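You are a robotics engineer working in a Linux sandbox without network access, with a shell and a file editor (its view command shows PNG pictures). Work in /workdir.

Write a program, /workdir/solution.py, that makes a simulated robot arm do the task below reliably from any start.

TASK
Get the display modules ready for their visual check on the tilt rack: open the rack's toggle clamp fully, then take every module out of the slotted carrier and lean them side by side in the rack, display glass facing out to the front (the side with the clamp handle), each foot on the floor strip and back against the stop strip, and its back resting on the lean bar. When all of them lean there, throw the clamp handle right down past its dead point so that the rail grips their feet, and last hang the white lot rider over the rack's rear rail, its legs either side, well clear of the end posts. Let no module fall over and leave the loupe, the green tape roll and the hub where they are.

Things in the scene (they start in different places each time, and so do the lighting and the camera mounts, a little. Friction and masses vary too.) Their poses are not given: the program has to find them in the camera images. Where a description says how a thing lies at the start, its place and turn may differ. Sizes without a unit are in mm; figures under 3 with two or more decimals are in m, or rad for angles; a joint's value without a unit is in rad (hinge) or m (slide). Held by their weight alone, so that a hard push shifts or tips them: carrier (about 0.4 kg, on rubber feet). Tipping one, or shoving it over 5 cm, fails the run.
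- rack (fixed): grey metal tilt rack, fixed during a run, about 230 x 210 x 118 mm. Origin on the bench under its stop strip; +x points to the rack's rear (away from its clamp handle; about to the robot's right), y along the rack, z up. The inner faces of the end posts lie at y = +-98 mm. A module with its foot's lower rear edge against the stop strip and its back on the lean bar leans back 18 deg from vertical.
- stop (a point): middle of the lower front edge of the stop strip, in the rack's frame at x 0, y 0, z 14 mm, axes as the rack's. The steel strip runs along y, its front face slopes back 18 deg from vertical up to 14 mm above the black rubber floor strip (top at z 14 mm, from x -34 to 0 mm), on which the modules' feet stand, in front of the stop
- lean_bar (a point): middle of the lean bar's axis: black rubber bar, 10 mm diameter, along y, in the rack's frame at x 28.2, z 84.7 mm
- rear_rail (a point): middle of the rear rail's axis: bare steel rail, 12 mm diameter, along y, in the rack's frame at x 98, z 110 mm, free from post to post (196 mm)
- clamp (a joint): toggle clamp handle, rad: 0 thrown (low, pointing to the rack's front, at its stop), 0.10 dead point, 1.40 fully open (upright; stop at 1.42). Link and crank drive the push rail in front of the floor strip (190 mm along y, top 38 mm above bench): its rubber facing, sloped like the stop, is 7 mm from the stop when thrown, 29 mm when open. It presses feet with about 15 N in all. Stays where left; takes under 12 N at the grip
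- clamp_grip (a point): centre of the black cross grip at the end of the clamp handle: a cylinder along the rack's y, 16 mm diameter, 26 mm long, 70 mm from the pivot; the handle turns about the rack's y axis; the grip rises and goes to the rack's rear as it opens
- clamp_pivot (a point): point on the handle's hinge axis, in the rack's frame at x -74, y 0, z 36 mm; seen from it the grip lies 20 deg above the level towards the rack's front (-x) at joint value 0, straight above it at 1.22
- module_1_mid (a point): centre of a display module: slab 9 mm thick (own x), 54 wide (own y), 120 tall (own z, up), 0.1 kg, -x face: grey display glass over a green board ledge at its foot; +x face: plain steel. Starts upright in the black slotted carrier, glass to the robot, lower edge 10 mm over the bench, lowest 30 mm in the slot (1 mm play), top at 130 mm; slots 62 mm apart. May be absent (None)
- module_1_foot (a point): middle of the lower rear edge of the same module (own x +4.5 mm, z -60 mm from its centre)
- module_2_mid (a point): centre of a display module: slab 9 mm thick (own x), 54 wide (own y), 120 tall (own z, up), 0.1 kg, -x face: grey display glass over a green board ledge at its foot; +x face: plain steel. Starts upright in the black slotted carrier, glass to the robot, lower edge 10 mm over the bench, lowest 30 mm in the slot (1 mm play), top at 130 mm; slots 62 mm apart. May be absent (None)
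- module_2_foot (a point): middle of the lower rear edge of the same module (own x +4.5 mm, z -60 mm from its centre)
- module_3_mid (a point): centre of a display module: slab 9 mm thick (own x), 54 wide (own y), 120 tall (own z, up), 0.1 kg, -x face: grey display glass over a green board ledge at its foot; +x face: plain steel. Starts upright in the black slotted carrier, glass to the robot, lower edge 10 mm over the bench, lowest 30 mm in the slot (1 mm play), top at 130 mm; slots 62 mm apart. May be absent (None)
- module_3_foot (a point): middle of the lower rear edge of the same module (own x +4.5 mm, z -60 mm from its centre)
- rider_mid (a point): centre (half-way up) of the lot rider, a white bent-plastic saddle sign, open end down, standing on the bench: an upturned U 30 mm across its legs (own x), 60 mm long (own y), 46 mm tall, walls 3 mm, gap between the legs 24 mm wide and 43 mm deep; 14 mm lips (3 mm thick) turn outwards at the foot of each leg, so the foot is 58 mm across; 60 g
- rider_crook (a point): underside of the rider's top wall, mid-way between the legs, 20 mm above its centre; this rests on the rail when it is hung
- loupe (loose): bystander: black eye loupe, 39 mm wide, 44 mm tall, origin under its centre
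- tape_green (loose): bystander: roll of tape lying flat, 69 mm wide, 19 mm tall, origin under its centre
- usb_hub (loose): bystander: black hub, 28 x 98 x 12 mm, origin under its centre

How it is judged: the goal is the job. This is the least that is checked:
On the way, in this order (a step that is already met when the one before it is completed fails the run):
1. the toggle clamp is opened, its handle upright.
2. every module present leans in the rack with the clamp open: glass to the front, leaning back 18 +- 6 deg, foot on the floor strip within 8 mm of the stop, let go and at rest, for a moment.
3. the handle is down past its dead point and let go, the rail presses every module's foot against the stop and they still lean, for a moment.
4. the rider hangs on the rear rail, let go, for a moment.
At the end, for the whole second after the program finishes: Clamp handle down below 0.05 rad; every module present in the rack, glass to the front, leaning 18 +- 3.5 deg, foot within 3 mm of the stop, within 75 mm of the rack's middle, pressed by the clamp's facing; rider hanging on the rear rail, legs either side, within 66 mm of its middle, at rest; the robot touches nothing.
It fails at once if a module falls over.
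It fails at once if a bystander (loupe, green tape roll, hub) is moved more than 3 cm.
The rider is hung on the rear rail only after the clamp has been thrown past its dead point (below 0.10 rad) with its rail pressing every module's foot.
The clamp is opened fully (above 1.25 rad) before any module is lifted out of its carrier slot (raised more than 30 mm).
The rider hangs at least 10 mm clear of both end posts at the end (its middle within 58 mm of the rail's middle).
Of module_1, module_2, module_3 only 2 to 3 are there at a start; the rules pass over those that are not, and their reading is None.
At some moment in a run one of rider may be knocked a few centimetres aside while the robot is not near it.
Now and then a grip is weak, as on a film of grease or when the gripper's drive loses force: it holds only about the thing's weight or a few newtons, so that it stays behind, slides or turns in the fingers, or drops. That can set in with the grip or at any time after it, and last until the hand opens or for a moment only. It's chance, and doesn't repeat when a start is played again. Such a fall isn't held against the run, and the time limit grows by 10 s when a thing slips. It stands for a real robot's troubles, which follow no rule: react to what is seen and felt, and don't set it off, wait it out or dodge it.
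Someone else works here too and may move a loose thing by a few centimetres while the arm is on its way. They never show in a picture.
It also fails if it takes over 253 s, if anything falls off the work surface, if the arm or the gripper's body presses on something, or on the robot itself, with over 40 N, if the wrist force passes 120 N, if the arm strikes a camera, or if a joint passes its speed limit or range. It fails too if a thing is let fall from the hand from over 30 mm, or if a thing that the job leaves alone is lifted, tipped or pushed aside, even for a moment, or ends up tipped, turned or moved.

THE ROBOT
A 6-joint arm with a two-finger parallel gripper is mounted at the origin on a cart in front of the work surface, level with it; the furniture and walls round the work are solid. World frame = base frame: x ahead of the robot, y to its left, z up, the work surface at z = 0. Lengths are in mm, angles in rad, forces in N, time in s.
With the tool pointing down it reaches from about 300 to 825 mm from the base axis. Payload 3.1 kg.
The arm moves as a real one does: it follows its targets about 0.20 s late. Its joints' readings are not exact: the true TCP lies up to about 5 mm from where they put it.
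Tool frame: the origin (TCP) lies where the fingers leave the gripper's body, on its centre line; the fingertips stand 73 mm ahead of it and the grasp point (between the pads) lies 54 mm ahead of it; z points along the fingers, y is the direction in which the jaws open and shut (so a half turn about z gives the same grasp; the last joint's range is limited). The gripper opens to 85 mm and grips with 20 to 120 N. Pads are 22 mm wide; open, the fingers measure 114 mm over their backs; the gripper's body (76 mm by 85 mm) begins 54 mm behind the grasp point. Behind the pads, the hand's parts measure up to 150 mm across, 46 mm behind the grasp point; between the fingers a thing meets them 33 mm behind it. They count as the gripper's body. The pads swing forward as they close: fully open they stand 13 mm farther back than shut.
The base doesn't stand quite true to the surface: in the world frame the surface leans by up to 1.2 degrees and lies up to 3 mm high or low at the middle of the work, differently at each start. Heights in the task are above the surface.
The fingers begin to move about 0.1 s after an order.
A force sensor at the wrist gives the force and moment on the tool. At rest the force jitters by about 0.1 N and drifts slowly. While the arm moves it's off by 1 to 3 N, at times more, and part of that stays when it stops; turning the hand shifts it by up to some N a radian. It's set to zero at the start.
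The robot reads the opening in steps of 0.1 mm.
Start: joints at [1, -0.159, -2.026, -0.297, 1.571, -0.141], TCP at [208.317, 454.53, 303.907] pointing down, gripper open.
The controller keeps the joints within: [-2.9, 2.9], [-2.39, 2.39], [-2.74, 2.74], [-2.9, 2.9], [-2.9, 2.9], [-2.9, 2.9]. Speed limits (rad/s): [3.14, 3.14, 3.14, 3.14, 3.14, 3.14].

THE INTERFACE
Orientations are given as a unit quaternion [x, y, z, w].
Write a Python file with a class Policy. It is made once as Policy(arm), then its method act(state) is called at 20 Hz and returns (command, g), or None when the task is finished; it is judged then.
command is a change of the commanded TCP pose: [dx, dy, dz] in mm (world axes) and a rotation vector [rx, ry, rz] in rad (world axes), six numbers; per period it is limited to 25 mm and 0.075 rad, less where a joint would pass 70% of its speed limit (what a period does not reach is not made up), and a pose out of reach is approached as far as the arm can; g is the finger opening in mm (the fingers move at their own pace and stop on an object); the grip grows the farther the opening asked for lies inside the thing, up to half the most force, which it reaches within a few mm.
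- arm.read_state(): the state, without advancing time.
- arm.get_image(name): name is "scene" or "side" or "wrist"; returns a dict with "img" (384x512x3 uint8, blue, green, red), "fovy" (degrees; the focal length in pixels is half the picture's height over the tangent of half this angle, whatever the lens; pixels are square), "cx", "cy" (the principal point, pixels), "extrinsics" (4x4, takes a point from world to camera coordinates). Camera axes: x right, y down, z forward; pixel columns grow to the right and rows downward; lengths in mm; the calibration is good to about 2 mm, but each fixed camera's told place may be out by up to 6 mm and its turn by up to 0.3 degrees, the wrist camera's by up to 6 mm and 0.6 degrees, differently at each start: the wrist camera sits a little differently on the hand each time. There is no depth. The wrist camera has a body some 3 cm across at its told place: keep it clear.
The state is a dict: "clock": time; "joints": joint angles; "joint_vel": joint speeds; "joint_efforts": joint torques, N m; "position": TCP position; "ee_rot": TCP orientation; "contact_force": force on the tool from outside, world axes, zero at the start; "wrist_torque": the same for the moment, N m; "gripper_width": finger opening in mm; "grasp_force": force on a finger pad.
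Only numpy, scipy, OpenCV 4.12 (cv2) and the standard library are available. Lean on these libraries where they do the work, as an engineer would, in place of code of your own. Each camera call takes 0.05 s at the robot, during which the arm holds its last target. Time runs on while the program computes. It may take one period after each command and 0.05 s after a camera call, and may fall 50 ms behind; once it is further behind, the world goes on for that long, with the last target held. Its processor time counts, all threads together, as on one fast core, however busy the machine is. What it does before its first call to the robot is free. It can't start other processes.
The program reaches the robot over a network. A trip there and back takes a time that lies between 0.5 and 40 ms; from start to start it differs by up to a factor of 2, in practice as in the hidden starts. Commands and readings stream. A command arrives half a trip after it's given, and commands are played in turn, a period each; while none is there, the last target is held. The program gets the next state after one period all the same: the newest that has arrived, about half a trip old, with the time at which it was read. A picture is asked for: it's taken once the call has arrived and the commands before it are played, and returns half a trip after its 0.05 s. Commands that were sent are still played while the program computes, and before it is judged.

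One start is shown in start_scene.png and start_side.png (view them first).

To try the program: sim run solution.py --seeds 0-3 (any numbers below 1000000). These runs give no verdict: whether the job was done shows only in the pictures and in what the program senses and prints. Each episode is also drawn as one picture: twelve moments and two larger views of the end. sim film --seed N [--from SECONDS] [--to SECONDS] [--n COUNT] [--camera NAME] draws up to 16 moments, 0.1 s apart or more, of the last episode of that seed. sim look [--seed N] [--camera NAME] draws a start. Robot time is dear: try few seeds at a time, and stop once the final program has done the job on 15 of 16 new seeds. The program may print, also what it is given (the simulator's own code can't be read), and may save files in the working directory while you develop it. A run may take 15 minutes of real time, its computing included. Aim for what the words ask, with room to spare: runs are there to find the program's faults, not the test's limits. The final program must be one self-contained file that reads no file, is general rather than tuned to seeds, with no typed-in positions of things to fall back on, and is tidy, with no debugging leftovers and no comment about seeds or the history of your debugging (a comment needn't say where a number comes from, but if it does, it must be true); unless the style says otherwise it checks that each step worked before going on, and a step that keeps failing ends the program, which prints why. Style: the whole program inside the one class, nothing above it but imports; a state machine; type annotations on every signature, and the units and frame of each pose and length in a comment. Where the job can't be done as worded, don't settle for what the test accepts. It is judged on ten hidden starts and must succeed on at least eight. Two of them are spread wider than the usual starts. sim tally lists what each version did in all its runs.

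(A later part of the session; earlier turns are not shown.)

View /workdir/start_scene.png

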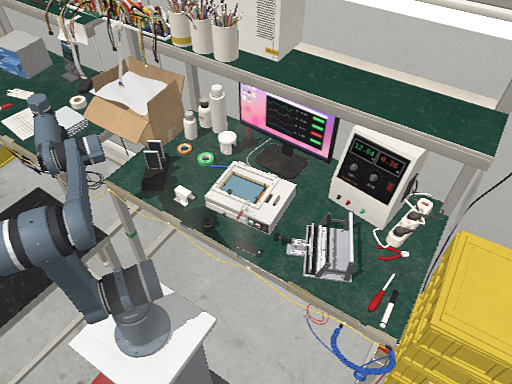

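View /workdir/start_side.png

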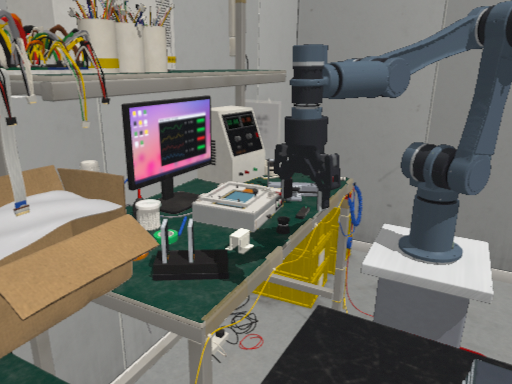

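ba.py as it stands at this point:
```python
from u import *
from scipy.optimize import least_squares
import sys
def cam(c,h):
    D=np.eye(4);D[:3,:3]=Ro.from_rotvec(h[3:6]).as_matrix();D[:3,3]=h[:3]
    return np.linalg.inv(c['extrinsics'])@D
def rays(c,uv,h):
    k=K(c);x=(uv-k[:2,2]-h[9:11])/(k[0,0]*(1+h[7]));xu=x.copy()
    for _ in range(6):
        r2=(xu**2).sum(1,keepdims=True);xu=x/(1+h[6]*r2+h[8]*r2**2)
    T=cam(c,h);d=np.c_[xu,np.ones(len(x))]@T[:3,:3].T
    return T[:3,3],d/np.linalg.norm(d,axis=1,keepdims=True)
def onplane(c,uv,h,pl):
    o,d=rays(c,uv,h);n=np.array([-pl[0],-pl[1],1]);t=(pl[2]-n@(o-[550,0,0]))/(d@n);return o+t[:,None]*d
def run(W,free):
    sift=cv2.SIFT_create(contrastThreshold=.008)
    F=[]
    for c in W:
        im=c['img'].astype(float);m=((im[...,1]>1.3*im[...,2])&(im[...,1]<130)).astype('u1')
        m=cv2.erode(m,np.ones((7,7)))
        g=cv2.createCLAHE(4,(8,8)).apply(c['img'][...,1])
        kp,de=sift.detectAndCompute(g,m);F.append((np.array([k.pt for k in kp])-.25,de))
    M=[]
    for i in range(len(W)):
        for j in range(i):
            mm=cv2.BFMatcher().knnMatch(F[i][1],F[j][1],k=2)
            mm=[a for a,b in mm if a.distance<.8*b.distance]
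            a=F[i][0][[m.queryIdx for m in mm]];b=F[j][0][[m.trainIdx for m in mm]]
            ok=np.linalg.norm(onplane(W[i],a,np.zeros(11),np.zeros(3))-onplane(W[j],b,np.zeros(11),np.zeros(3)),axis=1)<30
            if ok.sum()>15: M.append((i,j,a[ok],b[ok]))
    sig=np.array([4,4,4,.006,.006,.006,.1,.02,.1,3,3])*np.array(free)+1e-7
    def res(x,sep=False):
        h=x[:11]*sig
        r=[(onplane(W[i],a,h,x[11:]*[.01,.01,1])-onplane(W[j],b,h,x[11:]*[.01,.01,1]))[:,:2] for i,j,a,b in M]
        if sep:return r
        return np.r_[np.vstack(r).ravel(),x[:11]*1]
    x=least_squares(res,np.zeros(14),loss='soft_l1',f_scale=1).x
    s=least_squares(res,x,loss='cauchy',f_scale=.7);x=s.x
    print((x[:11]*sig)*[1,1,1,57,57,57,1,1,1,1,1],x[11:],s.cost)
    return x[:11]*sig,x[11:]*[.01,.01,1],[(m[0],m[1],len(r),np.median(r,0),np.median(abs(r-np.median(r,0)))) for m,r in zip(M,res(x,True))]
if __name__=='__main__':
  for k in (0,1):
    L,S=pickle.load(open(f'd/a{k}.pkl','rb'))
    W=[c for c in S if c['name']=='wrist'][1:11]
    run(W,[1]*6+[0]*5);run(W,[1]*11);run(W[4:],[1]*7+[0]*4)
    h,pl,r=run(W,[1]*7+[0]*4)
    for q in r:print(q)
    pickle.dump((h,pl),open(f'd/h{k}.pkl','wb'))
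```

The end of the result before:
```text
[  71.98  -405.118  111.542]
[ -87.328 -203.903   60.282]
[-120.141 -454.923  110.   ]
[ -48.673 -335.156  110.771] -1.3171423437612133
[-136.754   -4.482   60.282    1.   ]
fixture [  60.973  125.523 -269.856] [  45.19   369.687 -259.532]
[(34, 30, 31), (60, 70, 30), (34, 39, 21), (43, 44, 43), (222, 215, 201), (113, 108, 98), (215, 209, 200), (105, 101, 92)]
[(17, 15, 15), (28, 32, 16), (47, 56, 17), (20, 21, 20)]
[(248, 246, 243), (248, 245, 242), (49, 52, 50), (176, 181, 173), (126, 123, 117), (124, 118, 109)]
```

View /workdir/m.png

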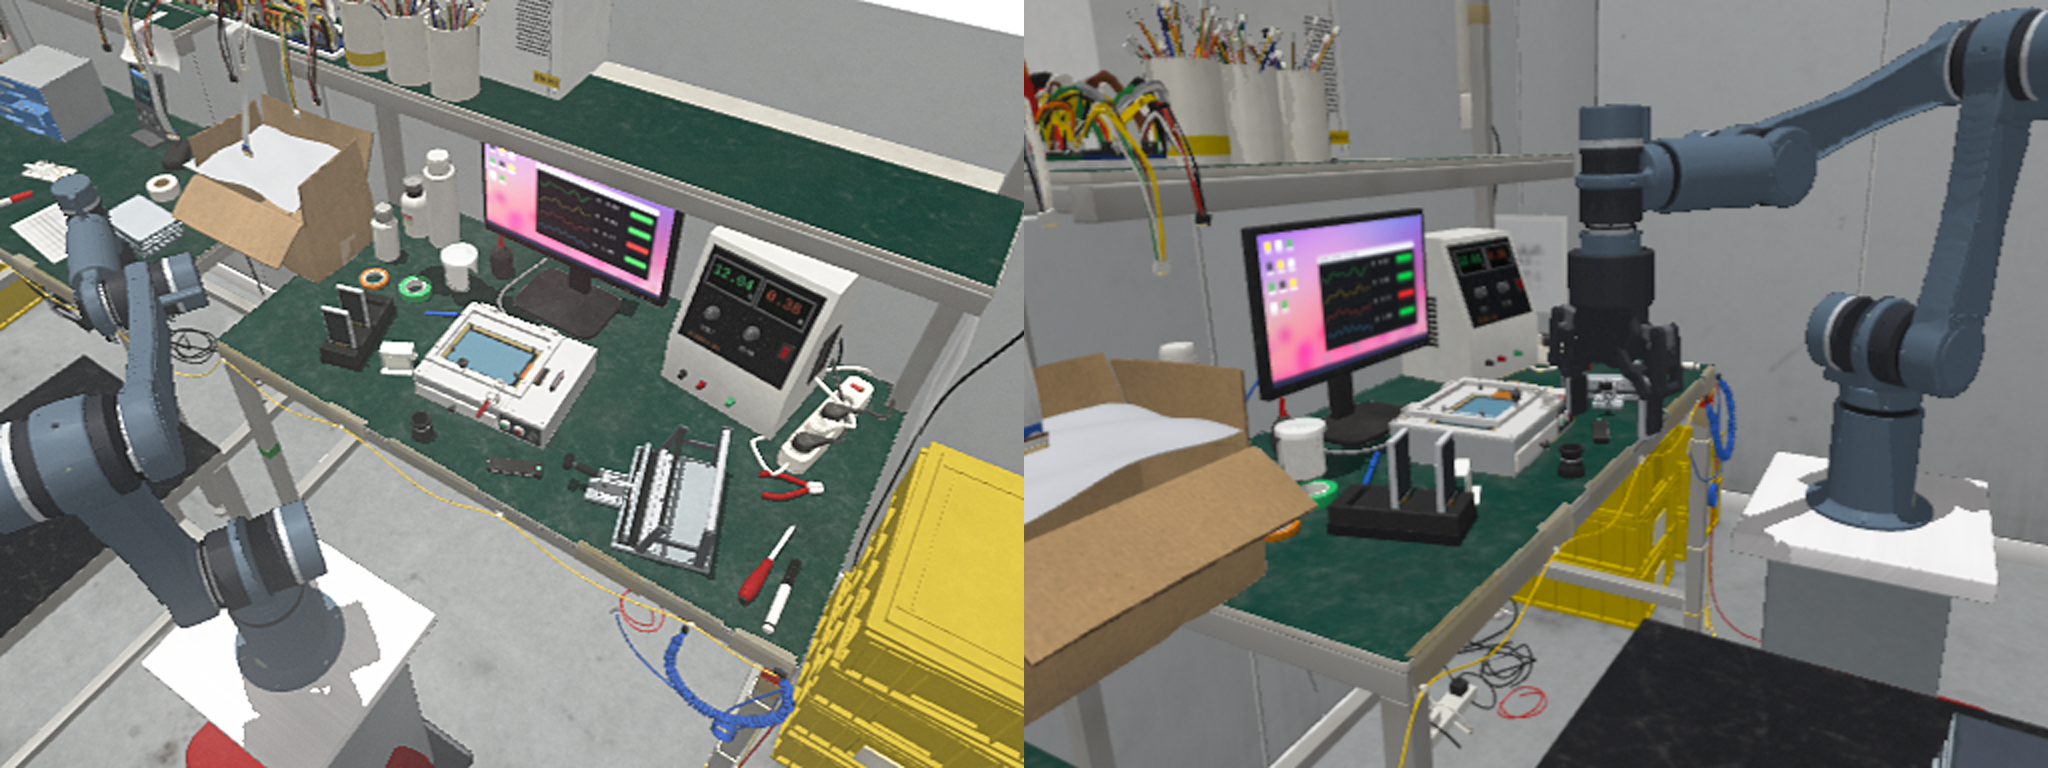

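```bash
cd /workdir; cat >> g1.py <<'E'
def t2(a,b):
    r=least_squares(lambda P:np.r_[proj(sc,P)[0]-np.array(a)/2,proj(sd,P)[0]-(np.array(b)-[1024,0])/2],[600,300,50]);return r.x,r.cost
print('flap',t2((279,267),(1318,509)),t2((303,228),(1252,448)))
print('fixture',t2((415,362),(1519,437)),t2((415,380),(1516,474)),t2((466,303),(1393,424)))
print('psu',t2((716,227),(1428,236)))
print('shelf',t2((990,287),(1600,158)), back(sc,(495,143),450),back(sc,(495,143),480))
print('fix wrist',tri([(3,(400,550-384)),(4,(587-512,567-384))]))
E
python3 g1.py | tail -5
```

```text
flap (array([525.574, 506.02 , 107.462]), np.float64(6.508584257463723)) (array([613.34 , 503.209, 161.129]), np.float64(0.1898941581744608))
fixture (array([478.776, 132.206,  72.496]), np.float64(19.70517312020464)) (array([479.959, 141.659,  16.411]), np.float64(18.331353161705195)) (array([680.668, 155.309,  65.267]), np.float64(1.464934205657797))
psu (array([ 865.453, -253.715,  298.791]), np.float64(0.1066312322618634))
shelf (array([ 685.409, -653.765,  466.608]), np.float64(51.896712769384706)) [ 729.488 -652.777  450.   ] [ 687.477 -649.175  480.   ]
fix wrist [  60.106  120.51  -217.384]
```

```bash
cd /workdir; cat >> g1.py <<'E'
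def pln(c,a,b):
    o=np.linalg.inv(c['extrinsics'])[:3,3];n=np.cross(back(c,a,0)-o,back(c,b,0)-o);n/=np.linalg.norm(n);return n,n@o
n1,d1=pln(sc,(340/2,72/2),(985/2,287/2));n2,d2=pln(sd,((1100-1024)/2,187/2),((1570-1024)/2,160/2))
for y in (-600,0,500):print(y,np.linalg.solve([n1[[0,2]],n2[[0,2]]],[d1-n1[1]*y,d2-n2[1]*y]))
print('wire',t2((318,102),(1203,220)),t2((300,135),(1162,268)))
print('wristtop',t2((70,185),(1612,108)))
E
python3 g1.py | tail -5
```

```text
-600 [749.672 432.437]
0 [750.621 439.38 ]
500 [751.412 445.165]
wire (array([688.67 , 462.076, 407.662]), np.float64(1.5611034112129734)) (array([686.229, 522.589, 355.404]), np.float64(24.25289574979326))
wristtop (array([206.703, 462.209, 510.716]), np.float64(4.4370844605879745))
```

```bash
cd /workdir; cat > solution.py <<'E'
"""Load display modules into the tilt rack, clamp them and hang the lot rider."""
from __future__ import annotations

from collections import deque
from dataclasses import dataclass, field
from itertools import combinations
from typing import Any, Callable, Generator, Optional, Sequence

import cv2
import numpy as np
from scipy.ndimage import maximum_filter
from scipy.optimize import least_squares
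from scipy.spatial.transform import Rotation


class Policy:
    Steps = Generator[None, None, Any]

    PERIOD = 0.05
    TIP = 73.0
    OPEN = 85.0
    TRAVEL_Z = 315.0
    SHELF_X = 715.0
    BENCH_X = (380.0, 780.0)
    BENCH_Y = (-600.0, 560.0)
    SURVEY = ((500, 330, 370, 1.57), (530, 330, 360, 0.0), (530, 170, 370, 0.0),
              (520, -170, 370, 0.0), (520, -290, 370, -1.2))

    LEAN = np.radians(18.0)
    FLOOR_Z = 14.0
    RAIL = np.array([98.0, 0.0, 110.0])
    PIVOT = np.array([-74.0, 0.0, 36.0])
    MODULE_DEPTH = 30.0
    RIDER_DEPTH = 23.0

    class Abort(Exception):
        """A step failed for good; the message says why."""

    @dataclass
    class View:
        image: np.ndarray
        lens: np.ndarray
        told: np.ndarray
        clear: np.ndarray
        cache: dict = field(default_factory=dict)

    def __init__(self, arm: Any) -> None:
        self.arm = arm
        self.reading: dict = {}
        self.forces: deque = deque(maxlen=6)
        self.bench = np.eye(4)
        self.mount = np.eye(4)
        self.goal = np.eye(4)
        self.sent = np.eye(4)
        self.opening = self.OPEN
        self.views: list[Policy.View] = []
        self.rack = np.eye(4)
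        self.rider = np.eye(4)
        self.waiting: list[np.ndarray] = []
        self.places: list[float] = []
        self.placed = 0
        self.handle = 0.0
        self.tries: dict[str, int] = {}
        self.machine = self.run()

    def act(self, state: dict) -> Optional[tuple[np.ndarray, float]]:
        self.reading = state
        self.forces.append(np.array(state["contact_force"], float))
        try:
            next(self.machine)
        except StopIteration:
            return None
        shift = self.goal[:3, 3] - self.sent[:3, 3]
        turn = Rotation.from_matrix(self.goal[:3, :3] @ self.sent[:3, :3].T).as_rotvec()
        self.sent = self.goal.copy()
        return np.r_[shift, turn], float(self.opening)

    def run(self) -> Steps:
        states: dict[str, Callable[[], Policy.Steps]] = {
            "survey": self.survey,
            "open clamp": self.open_clamp,
            "pick module": self.pick_module,
            "lean module": self.lean_module,
            "throw clamp": self.throw_clamp,
            "pick rider": self.pick_rider,
            "hang rider": self.hang_rider,
        }
        self.goal = self.sent = self.measured_world()
        name = "survey"
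        try:
            while name != "done":
                self.say(name)
                name = yield from states[name]()
            self.say("done")
        except self.Abort as why:
            self.say(f"giving up in state '{name}': {why}")

    def say(self, text: str) -> None:
        print(f"[{self.reading['clock']:6.1f} s] {text}")

    def setback(self, step: str, why: str, limit: int = 4) -> None:
        self.tries[step] = self.tries.get(step, 0) + 1
        if self.tries[step] >= limit:
            raise self.Abort(f"{why} ({limit} failed tries)")
        self.say(f"{why}; trying again")

    # ------------------------------------------------------------------ states

    def survey(self) -> Steps:
        for x, y, z, yaw in self.SURVEY:
            yield from self.move(self.pose((x, y, z), yaw, roll=np.pi))
            self.views.append((yield from self.snap()))
        wide = list(self.views)
        self.calibrate()
        self.rack = self.find_rack(wide)
        close = []
        for yaw, roll, pitch in ((0.0, 0.0, -0.3), (1.57, 0.35, 0.0), (1.57, -0.3, 0.0), (3.0, 0.0, 0.0)):
            close.append((yield from self.look(self.rack @ self.pose((-5, 0, 40)), 320, yaw, roll, pitch)))
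        self.views += close
        self.calibrate()
        self.rack, support = self.fit(self.rack_edges(), self.rack, close, (5, 5, 3, 0, 0, 0.05), (10, 5, 3))
        self.dbg('rack', self.rack, support)
        if support < 0.4:
            raise self.Abort("the rack was not found")
        self.handle = self.handle_angle(close)
        self.waiting = self.find_modules(wide)
        self.places = [62.0, 0.0, -62.0] if len(self.waiting) == 3 else [36.0, -36.0]
        self.rider = self.find_rider(wide)
        return "open clamp"

    def open_clamp(self) -> Steps:
        yield from self.swing_handle(1.41)
        if self.handle < 1.32:
            self.setback("open", f"the handle only got to {self.handle:.2f} rad")
            return "open clamp"
        return "pick module"

    def pick_module(self) -> Steps:
        top = self.waiting[0]
        self.opening = self.OPEN
        yield from self.rise()
        views = []
        for roll, distance in ((0.0, 250), (0.0, 200)):
            views.append((yield from self.look(top, distance, np.pi / 2, roll, 0.0)))
        top, support = self.fit(self.module_edges(), top, views, (5, 5, 0, 0, 0, 0.1), (10, 5, 3))
        self.dbg('module', top, support)
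        grasp = top @ self.pose((0, 0, self.TIP - self.MODULE_DEPTH), np.pi / 2, roll=np.pi)
        self.opening = 32.0
        yield from self.move(grasp @ self.pose((0, 0, -45)))
        yield from self.settle()
        yield from self.move(grasp, speed=70)
        yield from self.settle()
        yield from self.grip(0.0)
        yield from self.snap()
        yield from self.move(grasp @ self.pose((0, 0, -40)), speed=60)
        yield from self.move(grasp @ self.pose((0, 0, -140)), speed=150)
        yield from self.snap()
        self.waiting.pop(0)
        return "lean module"

    def lean_module(self) -> Steps:
        foot = self.rack @ self.pose((0, self.places[self.placed], self.FLOOR_Z))
        hold = self.pose((-4.5, 0, 120 + self.TIP - self.MODULE_DEPTH), np.pi / 2, roll=np.pi)
        lean = self.pose(pitch=self.LEAN - 0.025)
        front = foot @ self.pose((-7, 0, 0)) @ lean
        yield from self.move(foot @ self.pose((0, 0, 135)) @ hold)
        yield from self.snap()
        yield from self.move(front @ self.pose((0, 0, 55)) @ hold, speed=120)
        yield from self.settle()
        yield from self.snap()
        yield from self.move(front @ self.pose((0, 0, 7)) @ hold, speed=60)
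        yield from self.wait(0.5)
        hit = yield from self.probe(-front[:3, 2], 14, 6, 4)
        self.dbg('floor', hit, (np.linalg.inv(foot) @ self.measured() @ np.linalg.inv(hold))[:3, 3])
        yield from self.move(self.pose((0, 0, 0.7)) @ self.target(), speed=10)
        yield from self.wait(0.4)
        hit = yield from self.probe(foot[:3, 0], 10, 6, 3)
        self.dbg('stop', hit, (np.linalg.inv(foot) @ self.measured() @ np.linalg.inv(hold))[:3, 3])
        yield from self.wait(0.3)
        yield from self.grip(30.0)
        yield from self.move(self.target() @ self.pose((0, 0, -50)), speed=80)
        self.opening = self.OPEN
        top = foot @ self.pose(pitch=self.LEAN) @ self.pose((-4.5, 0, 120))
        views = []
        for roll in (0.25, -0.15):
            views.append((yield from self.look(self.pose(top[:3, 3], self.yaw_of(foot)), 210, np.pi / 2, roll, 0.0)))
        seen, support = self.fit(self.module_edges(), top, views, (5, 5, 3, 0, 0, 0.05), (10, 5, 3))
        self.dbg('leaning', np.linalg.inv(top) @ seen, support)
        self.placed += 1
        return "pick module" if self.waiting else "throw clamp"

    def throw_clamp(self) -> Steps:
        yield from self.swing_handle(-0.01)
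        if self.handle > 0.05:
            self.setback("throw", f"the handle only got down to {self.handle:.2f} rad")
            return "throw clamp"
        return "pick rider"

    def pick_rider(self) -> Steps:
        self.opening = self.OPEN
        yield from self.rise()
        views = []
        for yaw in (1.2, 0.3):
            views.append((yield from self.look(self.pose(self.rider[:3, 3]), 290, yaw, 0.0, 0.0)))
        self.rider = self.find_rider(views)
        yaw = (self.yaw_of(self.rider) + np.pi / 2 + 1.1) % np.pi - 1.1
        grasp = self.pose(self.rider[:3, 3] + (0, 0, 46 + self.TIP - self.RIDER_DEPTH), yaw, roll=np.pi)
        self.opening = 44.0
        yield from self.move(grasp @ self.pose((0, 0, -70)))
        yield from self.settle()
        yield from self.move(grasp, speed=70)
        yield from self.settle()
        yield from self.grip(0.0)
        yield from self.snap()
        yield from self.move(grasp @ self.pose((0, 0, -160)), speed=150)
        yield from self.snap()
        return "hang rider"

    def hang_rider(self) -> Steps:
        hung = self.rack @ self.pose(self.RAIL + (0, 0, 9 + self.TIP - self.RIDER_DEPTH), np.pi / 2, roll=np.pi)
        yield from self.move(hung @ self.pose((0, 0, -85)))
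        yield from self.settle()
        yield from self.snap()
        yield from self.move(hung @ self.pose((0, 0, -6)), speed=60)
        yield from self.wait(0.5)
        hit = yield from self.probe(np.array([0, 0, -1.0]), 14, 6, 3)
        self.dbg('rail', hit, (np.linalg.inv(hung) @ self.measured())[:3, 3])
        yield from self.grip(46.0)
        yield from self.move(hung @ self.pose((0, 0, -60)), speed=80)
        self.opening = self.OPEN
        for roll in (0.25, -0.15):
            yield from self.look(self.rack @ self.pose(self.RAIL), 230, np.pi / 2, roll, 0.0)
        return "done"

    def grip_centre(self, angle: float) -> np.ndarray:
        return self.pose(self.PIVOT, pitch=angle + np.radians(20)) @ self.pose((-70, 0, 0))

    def swing_handle(self, end: float) -> Steps:
        def hand(angle: float) -> np.ndarray:
            return self.rack @ self.pose(self.grip_centre(angle)[:3, 3] + (0, 0, 58), np.pi, roll=np.pi)
        start = self.handle
        self.opening = 48.0
        above = hand(start)
        above[2, 3] = 240.0
        yield from self.move(above)
        yield from self.move(hand(start) @ self.pose((0, 0, -30)), speed=150)
        yield from self.settle()
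        yield from self.move(hand(start), speed=60)
        yield from self.settle()
        yield from self.grip(0.0)
        for share in self.ramp(1.0 + 3.0 * abs(end - start) / 1.4):
            self.aim(hand(start + share * (end - start)))
            yield
        yield from self.wait(0.5)
        yield from self.grip(48.0)
        above = self.target()
        above[2, 3] = 240.0
        yield from self.move(above, speed=150)
        self.opening = self.OPEN
        views = []
        for roll in (0.3, -0.3):
            views.append((yield from self.look(self.rack @ self.pose((-95, 0, 70)), 260, np.pi, roll, 0.0)))
        self.handle = self.handle_angle(views)

    # ------------------------------------------------------------------ motion

    @staticmethod
    def pose(at: Sequence[float] = (0, 0, 0), yaw: float = 0.0, pitch: float = 0.0,
             roll: float = 0.0) -> np.ndarray:
        matrix = np.eye(4)
        matrix[:3, :3] = Rotation.from_euler("ZYX", (yaw, pitch, roll)).as_matrix()
        matrix[:3, 3] = at
        return matrix

    @staticmethod
    def yaw_of(pose: np.ndarray) -> float:
        return float(np.arctan2(pose[1, 0], pose[0, 0]))

    def measured_world(self) -> np.ndarray:
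        tcp = self.pose(self.reading["position"])
        tcp[:3, :3] = Rotation.from_quat(self.reading["ee_rot"]).as_matrix()
        return tcp

    def measured(self) -> np.ndarray:
        return np.linalg.inv(self.bench) @ self.measured_world()

    def target(self) -> np.ndarray:
        return np.linalg.inv(self.bench) @ self.goal

    def aim(self, tcp: np.ndarray) -> None:
        self.goal = self.bench @ tcp

    def force(self, samples: int = 6) -> np.ndarray:
        return self.bench[:3, :3].T @ np.mean(list(self.forces)[-samples:], axis=0)

    def wait(self, seconds: float) -> Steps:
        for _ in range(round(seconds / self.PERIOD)):
            yield

    def ramp(self, seconds: float) -> np.ndarray:
        count = int(np.ceil(seconds / self.PERIOD))
        return 0.5 - 0.5 * np.cos(np.pi * np.arange(1, count + 1) / count)

    def move(self, tcp: np.ndarray, speed: float = 350.0) -> Steps:
        def numbers(pose: np.ndarray) -> np.ndarray:
            upright = Rotation.from_matrix(pose[:3, :3] * (1, -1, -1))
            return np.r_[pose[:3, 3], upright.as_euler("ZYX")]
        start = numbers(self.target())
        step = numbers(tcp) - start
        length = np.linalg.norm(step[:3])
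        seconds = max(np.pi / 2 * length / speed, np.pi / 2 * np.linalg.norm(step[3:]) / 1.3,
                      np.sqrt(length / 200), 0.2)
        for share in self.ramp(seconds):
            now = start + share * step
            self.aim(self.pose(now[:3], now[3], now[4], now[5] + np.pi))
            yield

    def rise(self) -> Steps:
        tcp = self.target()
        if tcp[2, 3] < 250:
            tcp[2, 3] = 250
            yield from self.move(tcp)

    def settle(self) -> Steps:
        yield from self.wait(0.5)
        self.sent = self.measured_world()
        yield from self.wait(0.35)

    def probe(self, direction: np.ndarray, reach: float, speed: float, limit: float) -> Steps:
        start, rest = self.target(), self.force()
        for travel in np.r_[np.arange(0, reach, speed * self.PERIOD), np.full(6, reach)]:
            if (rest - self.force(2)) @ direction > limit:
                made = (self.measured() - start)[:3, 3] @ direction
                self.aim(self.pose(direction * made) @ start)
                return True
            self.aim(self.pose(direction * travel) @ start)
            yield
        return False

    def grip(self, opening: float) -> Steps:
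        self.opening = opening
        yield from self.wait(0.3)
        for _ in range(30):
            before = self.reading["gripper_width"]
            yield from self.wait(0.1)
            if abs(self.reading["gripper_width"] - before) < 0.25:
                break
        self.dbg('grip', opening, self.reading["gripper_width"], self.reading["grasp_force"], self.force(2))

    def look(self, spot: np.ndarray, distance: float, yaw: float, roll: float, pitch: float) -> Steps:
        tcp = spot @ self.pose(yaw=yaw, pitch=pitch, roll=np.pi + roll)
        tcp = tcp @ self.pose((0.1 * distance - 71, 20, 70 - distance))
        front = max((tcp @ (x, y, z, 1))[0] for x, y, z in ((86, -20, -70), (0, 0, -215), (0, 0, 0)))
        tcp[0, 3] -= max(0.0, front + 45 - self.SHELF_X)
        yield from self.move(tcp)
        return (yield from self.snap())

    def snap(self) -> Steps:
        yield from self.wait(0.45)
        shot = self.arm.get_image("wrist")
        focal = shot["img"].shape[0] / 2 / np.tan(np.radians(shot["fovy"]) / 2)
        lens = np.array([[focal, 0, shot["cx"]], [0, focal, shot["cy"]], [0, 0, 1]])
        clear = np.zeros(shot["img"].shape[:2], np.uint8)
        clear[3:232, 3:-3] = 1
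        if self.reading["gripper_width"] > 80:
            clear[232:315, 240:375] = 1
        return self.View(shot["img"], lens, np.linalg.inv(shot["extrinsics"]), clear)

    # ------------------------------------------------------------------ vision

    def features(self, view: View) -> tuple[np.ndarray, np.ndarray]:
        if "features" not in view.cache:
            green, red = view.image[..., 1], view.image[..., 2]
            mat = ((green > 1.3 * red) & (green < 150)).astype(np.uint8)
            sift = cv2.SIFT_create(600, contrastThreshold=0.008, enable_precise_upscale=True)
            keys, codes = sift.detectAndCompute(cv2.createCLAHE(4, (8, 8)).apply(green),
                                                cv2.erode(mat, np.ones((7, 7), np.uint8)))
            pixels = np.array([(*key.pt, 1.0) for key in keys]).reshape(-1, 3)
            view.cache["features"] = pixels @ np.linalg.inv(view.lens).T, codes
        return view.cache["features"]

    def calibrate(self) -> None:
        spread = np.array([3.5, 3.5, 3.5, 0.006, 0.006, 0.006, 20.0, 0.05, 0.05])

        def unpack(scaled: np.ndarray) -> tuple[np.ndarray, np.ndarray]:
            value = scaled * spread
            return self.pose(value[:3], *value[3:6]), self.pose((0, 0, value[6]), 0.0, *value[7:])

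        def gaps(scaled: np.ndarray) -> np.ndarray:
            mount, bench = unpack(scaled)
            cameras = np.linalg.inv(bench) @ np.array([view.told for view in self.views]) @ mount
            ways = np.einsum("mkij,mkj->mki", cameras[owners, :3, :3], rays)
            eyes = cameras[owners, :3, 3]
            spots = eyes[..., :2] - ways[..., :2] * eyes[..., 2:] / ways[..., 2:]
            return spots[:, 0] - spots[:, 1]

        owners, rays = [], []
        for i, j in combinations(range(len(self.views)), 2):
            (rays_i, codes_i), (rays_j, codes_j) = self.features(self.views[i]), self.features(self.views[j])
            if min(len(rays_i), len(rays_j)) < 2:
                continue
            good = [best for best, second in cv2.BFMatcher().knnMatch(codes_i, codes_j, k=2)
                    if best.distance < 0.75 * second.distance]
            for match in sorted(good, key=lambda match: match.distance)[:80]:
                owners.append((i, j))
                rays.append((rays_i[match.queryIdx], rays_j[match.trainIdx]))
        owners, rays = np.array(owners, int).reshape(-1, 2), np.array(rays).reshape(-1, 2, 3)
        scaled = np.zeros(9)
        for gate, noise in ((30.0, 2.0), (2.0, 0.5)):
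            keep = np.linalg.norm(gaps(scaled), axis=1) < gate
            owners, rays = owners[keep], rays[keep]
            if len(rays) < 40:
                raise self.Abort("too little of the bench mat is seen to calibrate the camera")
            scaled = least_squares(lambda x: np.r_[gaps(x).ravel() / noise, x], scaled, loss="soft_l1").x
        self.mount, self.bench = unpack(scaled)
        self.dbg('calib', scaled * spread, len(rays), np.median(abs(gaps(scaled))))

    def camera(self, view: View) -> np.ndarray:
        return np.linalg.inv(self.bench) @ view.told @ self.mount

    def project(self, view: View, points: np.ndarray) -> np.ndarray:
        camera = self.camera(view)
        seen = (points - camera[:3, 3]) @ camera[:3, :3] @ view.lens.T
        return seen[..., :2] / np.maximum(seen[..., 2:], 1.0)

    @staticmethod
    def sample(image: np.ndarray, pixels: np.ndarray) -> np.ndarray:
        return cv2.remap(image, pixels.astype(np.float32), None, cv2.INTER_LINEAR)

    @staticmethod
    def edge(start: Sequence[float], end: Sequence[float], radius: float = 0.0, step: float = 4.0) -> np.ndarray:
        way = np.subtract(end, start, dtype=float)
        count = max(3, round(np.linalg.norm(way) / step))
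        points = start + np.outer((np.arange(count) + 0.5) / count, way)
        return np.c_[points, np.tile(way / np.linalg.norm(way), (count, 1)), np.full(count, radius)]

    def outline(self, corners: Sequence[tuple[float, float]], z: float, step: float) -> np.ndarray:
        return np.vstack([self.edge((*a, z), (*b, z), step=step) for a, b in zip(corners, corners[1:])])

    def rod(self, start: Sequence[float], end: Sequence[float], radius: float, step: float) -> np.ndarray:
        return np.vstack([self.edge(start, end, radius, step), self.edge(end, start, radius, step)])

    def rack_edges(self, step: float = 5.0) -> np.ndarray:
        plate = ((-4, 104), (-40, 104), (-40, 28), (-102, 28), (-102, -28), (-40, -28), (-40, -104), (-4, -104))
        return np.vstack([self.outline(plate, 8.0, step),
                          self.rod(self.RAIL - (0, 96, 0), self.RAIL + (0, 96, 0), 6.0, 2 * step),
                          self.rod((28.2, -96, 84.7), (28.2, 96, 84.7), -5.0, 2 * step)])

    def module_edges(self) -> np.ndarray:
        ends = [self.edge((-3.5 * s, -27 * s, 0), (3.5 * s, -27 * s, 0), step=1.2) for s in (1, -1)]
        sides = [self.edge((4.5 * s, -26 * s, 0), (4.5 * s, 26 * s, 0)) for s in (1, -1)]
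        return np.vstack(ends + sides)

    def rider_edges(self) -> np.ndarray:
        top = self.outline(((-15, -30), (15, -30), (15, 30), (-15, 30), (-15, -30)), 46.0, 4.0)
        lips = [self.outline(s * np.array(((17, -30), (29, -30), (29, 30), (17, 30))), 3.0, 4.0) for s in (1, -1)]
        return np.vstack([top] + lips)

    def slopes(self, view: View, edges: np.ndarray, pose: np.ndarray, reach: int,
               channel: int = 2) -> tuple[np.ndarray, np.ndarray, np.ndarray, np.ndarray, np.ndarray]:
        if channel not in view.cache:
            view.cache[channel] = cv2.GaussianBlur(view.image[..., channel].astype(np.float32), (0, 0), 0.6)
        camera = self.camera(view)
        points = edges[:, :3] @ pose[:3, :3].T + pose[:3, 3]
        across = np.cross(edges[:, 3:6] @ pose[:3, :3].T, points - camera[:3, 3])
        across /= np.linalg.norm(across, axis=1, keepdims=True)
        points = points - edges[:, 6:] * across
        normals = across @ camera[:3, :2]
        normals /= np.linalg.norm(normals, axis=1, keepdims=True)
        pixels = self.project(view, points)
        offsets = np.arange(-2 * reach - 2, 2 * reach + 3) / 2
        profile = self.sample(view.cache[channel], pixels[:, None] + offsets[:, None] * normals[:, None])
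        rise = (profile[:, 4:] - profile[:, :-4]) / (profile.mean(axis=1, keepdims=True) + 20)
        visible = self.sample(view.clear, pixels[:, None])[:, 0] > 0
        return points[visible], pixels[visible], normals[visible], rise[visible], visible

    def fit(self, edges: np.ndarray, pose: np.ndarray, views: list[View], freedom: Sequence[float],
            reaches: Sequence[int]) -> tuple[np.ndarray, float]:
        free = np.flatnonzero(freedom)

        def moved(scaled: np.ndarray) -> np.ndarray:
            change = np.zeros(6)
            change[free] = scaled * np.array(freedom)[free]
            return pose @ self.pose(change[:3], *change[:2:-1])

        def misses(scaled: np.ndarray) -> np.ndarray:
            shift = moved(scaled) @ back
            return np.concatenate([((self.project(view, points @ shift[:3, :3].T + shift[:3, 3]) - pixels)
                                    * normals).sum(axis=1) - offsets
                                   for view, points, pixels, normals, offsets in found])

        scaled, total = np.zeros(len(free)), 0
        for reach in reaches:
            back, found, total = np.linalg.inv(moved(scaled)), [], 0
            for view in views:
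                points, pixels, normals, rise, _ = self.slopes(view, edges, moved(scaled), reach)
                steps = np.arange(-2 * reach, 2 * reach + 1) / 2
                best = np.argmax((rise * (1 - 0.5 * (steps / reach) ** 2))[:, 1:-1], axis=1) + 1
                left, peak, right = (rise[np.arange(len(best)), best + k] for k in (-1, 0, 1))
                offsets = steps[best] + np.clip(0.25 * (right - left) / np.maximum(2 * peak - left - right, 1e-3),
                                                -0.5, 0.5)
                strong = peak > 0.15
                found.append((view, points[strong], pixels[strong], normals[strong], offsets[strong]))
                total += len(points)
            scaled = least_squares(lambda x: np.r_[misses(x), x], scaled, loss="cauchy", f_scale=reach / 4).x
        return moved(scaled), float(np.sum(np.abs(misses(scaled)) < 1.2) / max(total, len(edges)))

    def search(self, edges: np.ndarray, views: list[View], yaws: np.ndarray, count: int,
               low: Sequence[float], high: Sequence[float], cell: float = 2.5) -> list[np.ndarray]:
        lefts = np.c_[-edges[:, 4], edges[:, 3]]
        flat = edges[:, :2] - edges[:, 6:] * lefts
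        pad = int(np.linalg.norm(flat, axis=1).max() / cell) + 2
        xs, ys = (np.arange(a - pad * cell, b + pad * cell, cell) for a, b in zip(low, high))
        grid = np.stack(np.meshgrid(xs, ys, [0.0], indexing="ij"), axis=-1)[:, :, 0]
        layers = {}
        for z in np.unique(edges[:, 2]):
            total, seen = np.zeros((2, len(xs), len(ys)), np.float32), np.zeros((len(xs), len(ys)), np.float32)
            for view in views:
                pixels = self.project(view, grid + (0, 0, z))
                light = np.log(cv2.GaussianBlur(self.sample(view.image[..., 2].astype(np.float32), pixels),
                                                (0, 0), 0.8) + 30)
                slope = np.array(np.gradient(light))
                clear = self.sample(view.clear, pixels)
                total += clear * slope / (np.linalg.norm(slope, axis=0) + 0.12)
                seen += clear
            layers[z] = total / np.maximum(seen, min(1.5, len(views)))
        rows, columns = len(xs) - 2 * pad, len(ys) - 2 * pad
        scores = np.zeros((len(yaws), rows, columns), np.float32)
        for score, yaw in zip(scores, yaws):
            turn = self.pose(yaw=yaw)[:2, :2].astype(np.float32)
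            cells = np.rint(flat @ turn.T / cell).astype(int) + pad
            for (i, j), left, z in zip(cells, (lefts @ turn.T).astype(np.float32), edges[:, 2]):
                score += left[0] * layers[z][0, i:i + rows, j:j + columns]
                score += left[1] * layers[z][1, i:i + rows, j:j + columns]
        best = scores.max(axis=0)
        peaks = np.argwhere(best == maximum_filter(best, int(40 / cell)))
        peaks = peaks[np.argsort(-best[tuple(peaks.T)])[:count]]
        self.dbg('search', best[tuple(peaks.T)] / len(edges))
        return [self.pose((xs[i + pad], ys[j + pad], 0), yaws[scores[:, i, j].argmax()]) for i, j in peaks]

    def find_rack(self, views: list[View]) -> np.ndarray:
        guesses = self.search(self.rack_edges(10.0), views, np.radians(np.arange(-140, -40, 2.5)), 3,
                              *zip(self.BENCH_X, self.BENCH_Y))
        fits = [self.fit(self.rack_edges(), guess, views, (5, 5, 0, 0, 0, 0.05), (6, 3)) for guess in guesses]
        self.dbg('racks', [f[1] for f in fits])
        return max(fits, key=lambda fit: fit[1])[0]

    def find_modules(self, views: list[View]) -> list[np.ndarray]:
        edges = self.module_edges()
        raised = edges + (0, 0, 130, 0, 0, 0, 0)
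        guesses = self.search(raised, views, np.radians(np.arange(-60, 61, 5)), 10, *zip(self.BENCH_X, self.BENCH_Y))
        fits = [self.fit(edges, guess @ self.pose((0, 0, 130)), views, (4, 4, 0, 0, 0, 0.1), (4, 3))
                for guess in guesses]
        self.dbg('modules', *[f for f in fits])

        def in_line(first: np.ndarray, second: np.ndarray) -> bool:
            step = np.linalg.inv(first) @ second
            return bool(min(abs(abs(step[0, 3]) - 62), abs(abs(step[0, 3]) - 124)) < 8
                        and abs(step[1, 3]) < 12 and abs(self.yaw_of(step)) < 0.15)

        fits = [fit for fit in fits if fit[1] > 0.5]
        rows = [row for size in (2, 3) for row in combinations(fits, size)
                if all(in_line(a[0], b[0]) for a, b in combinations(row, 2))]
        if not rows:
            raise self.Abort("no row of modules was found")
        row = max(rows, key=lambda row: sum(fit[1] for fit in row))
        return sorted((fit[0] for fit in row), key=lambda top: top[0, 3])

    def find_rider(self, views: list[View]) -> np.ndarray:
        edges = self.rider_edges()
        guesses = self.search(edges, views, np.radians(np.arange(0, 180, 6)), 5, *zip(self.BENCH_X, self.BENCH_Y))
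        fits = [self.fit(edges, guess, views, (4, 4, 0, 0, 0, 0.1), (5, 3, 3)) for guess in guesses]
        self.dbg('riders', *[f for f in fits])
        return max(fits, key=lambda fit: fit[1])[0]

    def handle_angle(self, views: list[View]) -> float:
        edges = np.vstack([self.rod((0, -12, 0), (0, 12, 0), -8.0, 2.0),
                           *(self.edge((4 * s, -13 * s, 0), (-4 * s, -13 * s, 0), step=2.0) for s in (1, -1))])
        angles = np.arange(-0.1, 1.52, 0.01)
        scores = [sum(np.sum(np.tanh(3 * self.slopes(view, edges, self.rack @ self.grip_centre(angle), 1, 1)[3][:, 2]))
                      for view in views) for angle in angles]
        self.dbg('handle', angles[np.argmax(scores)], max(scores) / len(views) / len(edges))
        return float(angles[np.argmax(scores)])

    def dbg(self, *a): pass
E
cat > wrap.py <<'E'

import pickle as _pk, os as _os
_P=Policy
def _fmt(a):
    if isinstance(a,np.ndarray) and a.shape==(4,4):
        return '<%s %s>'%(np.round(a[:3,3],1),np.round(np.degrees(Rotation.from_matrix(a[:3,:3]).as_euler('ZYX')),1))
    if isinstance(a,(tuple,list)): return '('+' '.join(map(_fmt,a))+')'
    if isinstance(a,(float,np.floating)): return '%.2f'%a
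    if isinstance(a,np.ndarray): return np.array2string(a,precision=3,suppress_small=True,max_line_width=200)
    return str(a)
class Policy(_P):
    def __init__(s,arm):
        super().__init__(arm)
        k=0
        while True:
            try: s._f=open(f'/workdir/d/r{k}.pkl','xb');break
            except FileExistsError:k+=1
        print('log',k); s._n=0
    def _w(s,*a): _pk.dump(a,s._f); s._f.flush()
    def act(s,st):
        r=super().act(st); s._w('st',st,s.goal,s.opening); return r
    def say(s,t):
        super().say(t); s._w('say',s.reading['clock'],t,dict(bench=s.bench,mount=s.mount,rack=s.rack))
    def dbg(s,*a): print('     %.1f'%s.reading['clock'],' '.join(map(_fmt,a)))
    def snap(s):
        v=yield from super().snap()
        s._w('view',s.reading,(v.image,v.lens,v.told,v.clear)); s._n+=1
        return v
E
cat > off.py <<'E'
import numpy as np,cv2,pickle,time
from scipy.spatial.transform import Rotation
from solution import Policy as P0
src=open('wrap.py').read(); exec(src[src.index('def _fmt'):src.index('class Policy')])
np.set_printoptions(precision=2,suppress=True,linewidth=170)
class P(P0):
    def dbg(s,*a): print('    ',' '.join(map(_fmt,a)))
def load(k):
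    f=open(f'd/r{k}.pkl','rb');R=[]
    try:
        while True:R.append(pickle.load(f))
    except Exception:pass
    p=P(None);p.reading={'clock':0}
    V=[P.View(*r[2]) for r in R if r[0]=='view']
    for v,r in zip(V,[r for r in R if r[0]=='view']): v.st=r[1]
    says=[r for r in R if r[0]=='say']
    for a,b in says[-1][3].items(): setattr(p,a,b)
    return p,V,[r for r in R if r[0]=='st'],says
def draw(p,v,items,z=2):
    im=cv2.resize(v.image,None,fx=z,fy=z,interpolation=cv2.INTER_CUBIC)
    for e,T in items:
        for q in p.slopes(v,e,T,1)[1]: cv2.circle(im,tuple(np.rint((q+.5)*z-.5).astype(int)),1,(0,0,255),-1)
    return im
def mont(I,n,fn='m.png'):
    I=list(I)+[np.zeros_like(I[0])]*(-len(I)%n)
    cv2.imwrite(fn,np.vstack([np.hstack(I[i:i+n]) for i in range(0,len(I),n)]))
def sheet(V,n=5,s=.75):
    I=[]
    for i,v in V:
        im=cv2.resize(v.image,None,fx=s,fy=s,interpolation=cv2.INTER_AREA);cv2.putText(im,'%d %.1f'%(i,v.st['clock']),(3,15),0,.5,(0,255,255));I.append(im)
    mont(I,n)
E
cat > t0.py <<'E'
from off import *
I=[]
for k in (0,1):
    L,S=pickle.load(open(f'd/a{k}.pkl','rb'));W=[c for c in S if c['name']=='wrist'][1:10]
    p=P(None);cl=np.zeros((384,512),'u1');cl[3:232,3:-3]=1;cl[232:315,240:375]=1
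    f=192/np.tan(np.radians(W[0]['fovy'])/2)
    V=p.views=[P.View(c['img'],np.array([[f,0,c['cx']],[0,f,c['cy']],[0,0,1]]),np.linalg.inv(c['extrinsics']),cl) for c in W]
    t=time.process_time();p.calibrate();print(time.process_time()-t)
    p.rack=p.find_rack(V[:6]);print(time.process_time()-t)
    p.rack,s=p.fit(p.rack_edges(),p.rack,V[4:],(5,5,3,0,0,.05),(10,5,3));p.dbg(p.rack,s)
    p.handle_angle(V[5:]);print(time.process_time()-t)
    m=p.find_modules(V[:5]);print(time.process_time()-t);r=p.find_rider(V[:5]);print(time.process_time()-t)
    it=[(p.rack_edges(),p.rack),(p.rider_edges(),r)]+[(p.module_edges(),a) for a in m]
    I+=[draw(p,V[i],it) for i in (1,7)]
mont(I,2)
E
python3 t0.py
```

View /workdir/m.png

```text
     calib [ 3.693 -0.982 -0.126 -0.001  0.003  0.002 11.911  0.024  0.   ] 468 0.18
1.6689885489999998
     search [0.545 0.288 0.244]
     racks (0.73 0.27 0.17)
2.766652675
     <[ 491.3 -294.9    0.2] [-71.4   0.    0. ]> 0.82
     handle 0.02 0.30
3.126932294
     search [0.742 0.672 0.406 0.385 0.384 0.315 0.305 0.296 0.295 0.292]
     modules (<[533.2 412.3 130. ] [21.2  0.   0. ]> 0.99) (<[475.7 390.4 130. ] [20.9  0.   0. ]> 0.99) (<[452.1 240.4 130. ] [0.8 0.  0. ]> 0.33) (<[ 627.  -465.4  130. ] [44.7  0.   0. ]> 0.47) (<[ 514.6 -249.2  130. ] [17.4  0.   0. ]> 0.47) (<[418.4 367.7 130. ] [21.  0.  0.]> 0.89) (<[653.8 150.2 130. ] [5. 0. 0.]> 0.29) (<[ 647.6 -407.7  130. ] [-48.2   0.    0. ]> 0.32) (<[ 593.5 -358.6  130. ] [-69.8   0.    0. ]> 0.61) (<[491.7 515.5 130. ] [43.8  0.   0. ]> 0.11)
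3.742959798
     search [0.634 0.393 0.28  0.264 0.255]
     riders (<[619.2 306.6   0. ] [-1.9  0.   0. ]> 0.87) (<[ 472.5 -248.4    0. ] [17.6  0.   0. ]> 0.53) (<[527.8 289.    0. ] [137.   0.   0.]> 0.24) (<[ 566.2 -322.4    0. ] [108.1   0.    0. ]> 0.37) (<[675.9 403.2   0. ] [120.6   0.    0. ]> 0.17)
4.607183423
     calib [-2.862 -2.242  0.919 -0.     0.009  0.001  4.073  0.006  0.012] 559 0.20
1.7084586330000002
     search [0.637 0.254 0.221]
     racks (0.83 0.35 0.32)
2.8405649639999995
     <[ 500.7 -337.6    0.4] [-74.2   0.    0. ]> 0.91
     handle 0.02 0.46
3.2680382430000003
     search [0.713 0.613 0.398 0.39  0.363 0.342 0.335 0.331 0.317 0.306]
     modules (<[540.8 326.2 130. ] [14.6  0.   0. ]> 1.00) (<[481.1 310.9 130. ] [14.8  0.   0. ]> 0.81) (<[457.1 245.8 130. ] [-0.3  0.   0. ]> 0.40) (<[ 629.6 -460.5  130. ] [44.9  0.   0. ]> 0.47) (<[ 585.3 -300.8  130. ] [7.1 0.  0. ]> 0.61) (<[ 628.5 -414.7  130. ] [36.3  0.   0. ]> 0.39) (<[ 522.9 -268.7  130. ] [29.6  0.   0. ]> 0.32) (<[ 496.9 -282.   130. ] [11.3  0.   0. ]> 0.45) (<[542.5 162.4 130. ] [31.3  0.   0. ]> 0.23) (<[516.7 149.3 130. ] [27.3  0.   0. ]> 0.27)
4.010248153
     search [0.603 0.441 0.309 0.305 0.291]
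     riders (<[524.3 211.4   0. ] [27.3  0.   0. ]> 0.72) (<[ 481.  -276.6    0. ] [16.  0.  0.]> 0.61) (<[ 567.2 -330.5    0. ] [104.6   0.    0. ]> 0.42) (<[672.5 412.1   0. ] [78.3  0.   0. ]> 0.20) (<[ 472.5 -431.6    0. ] [104.8   0.    0. ]> 0.35)
4.790712689
```

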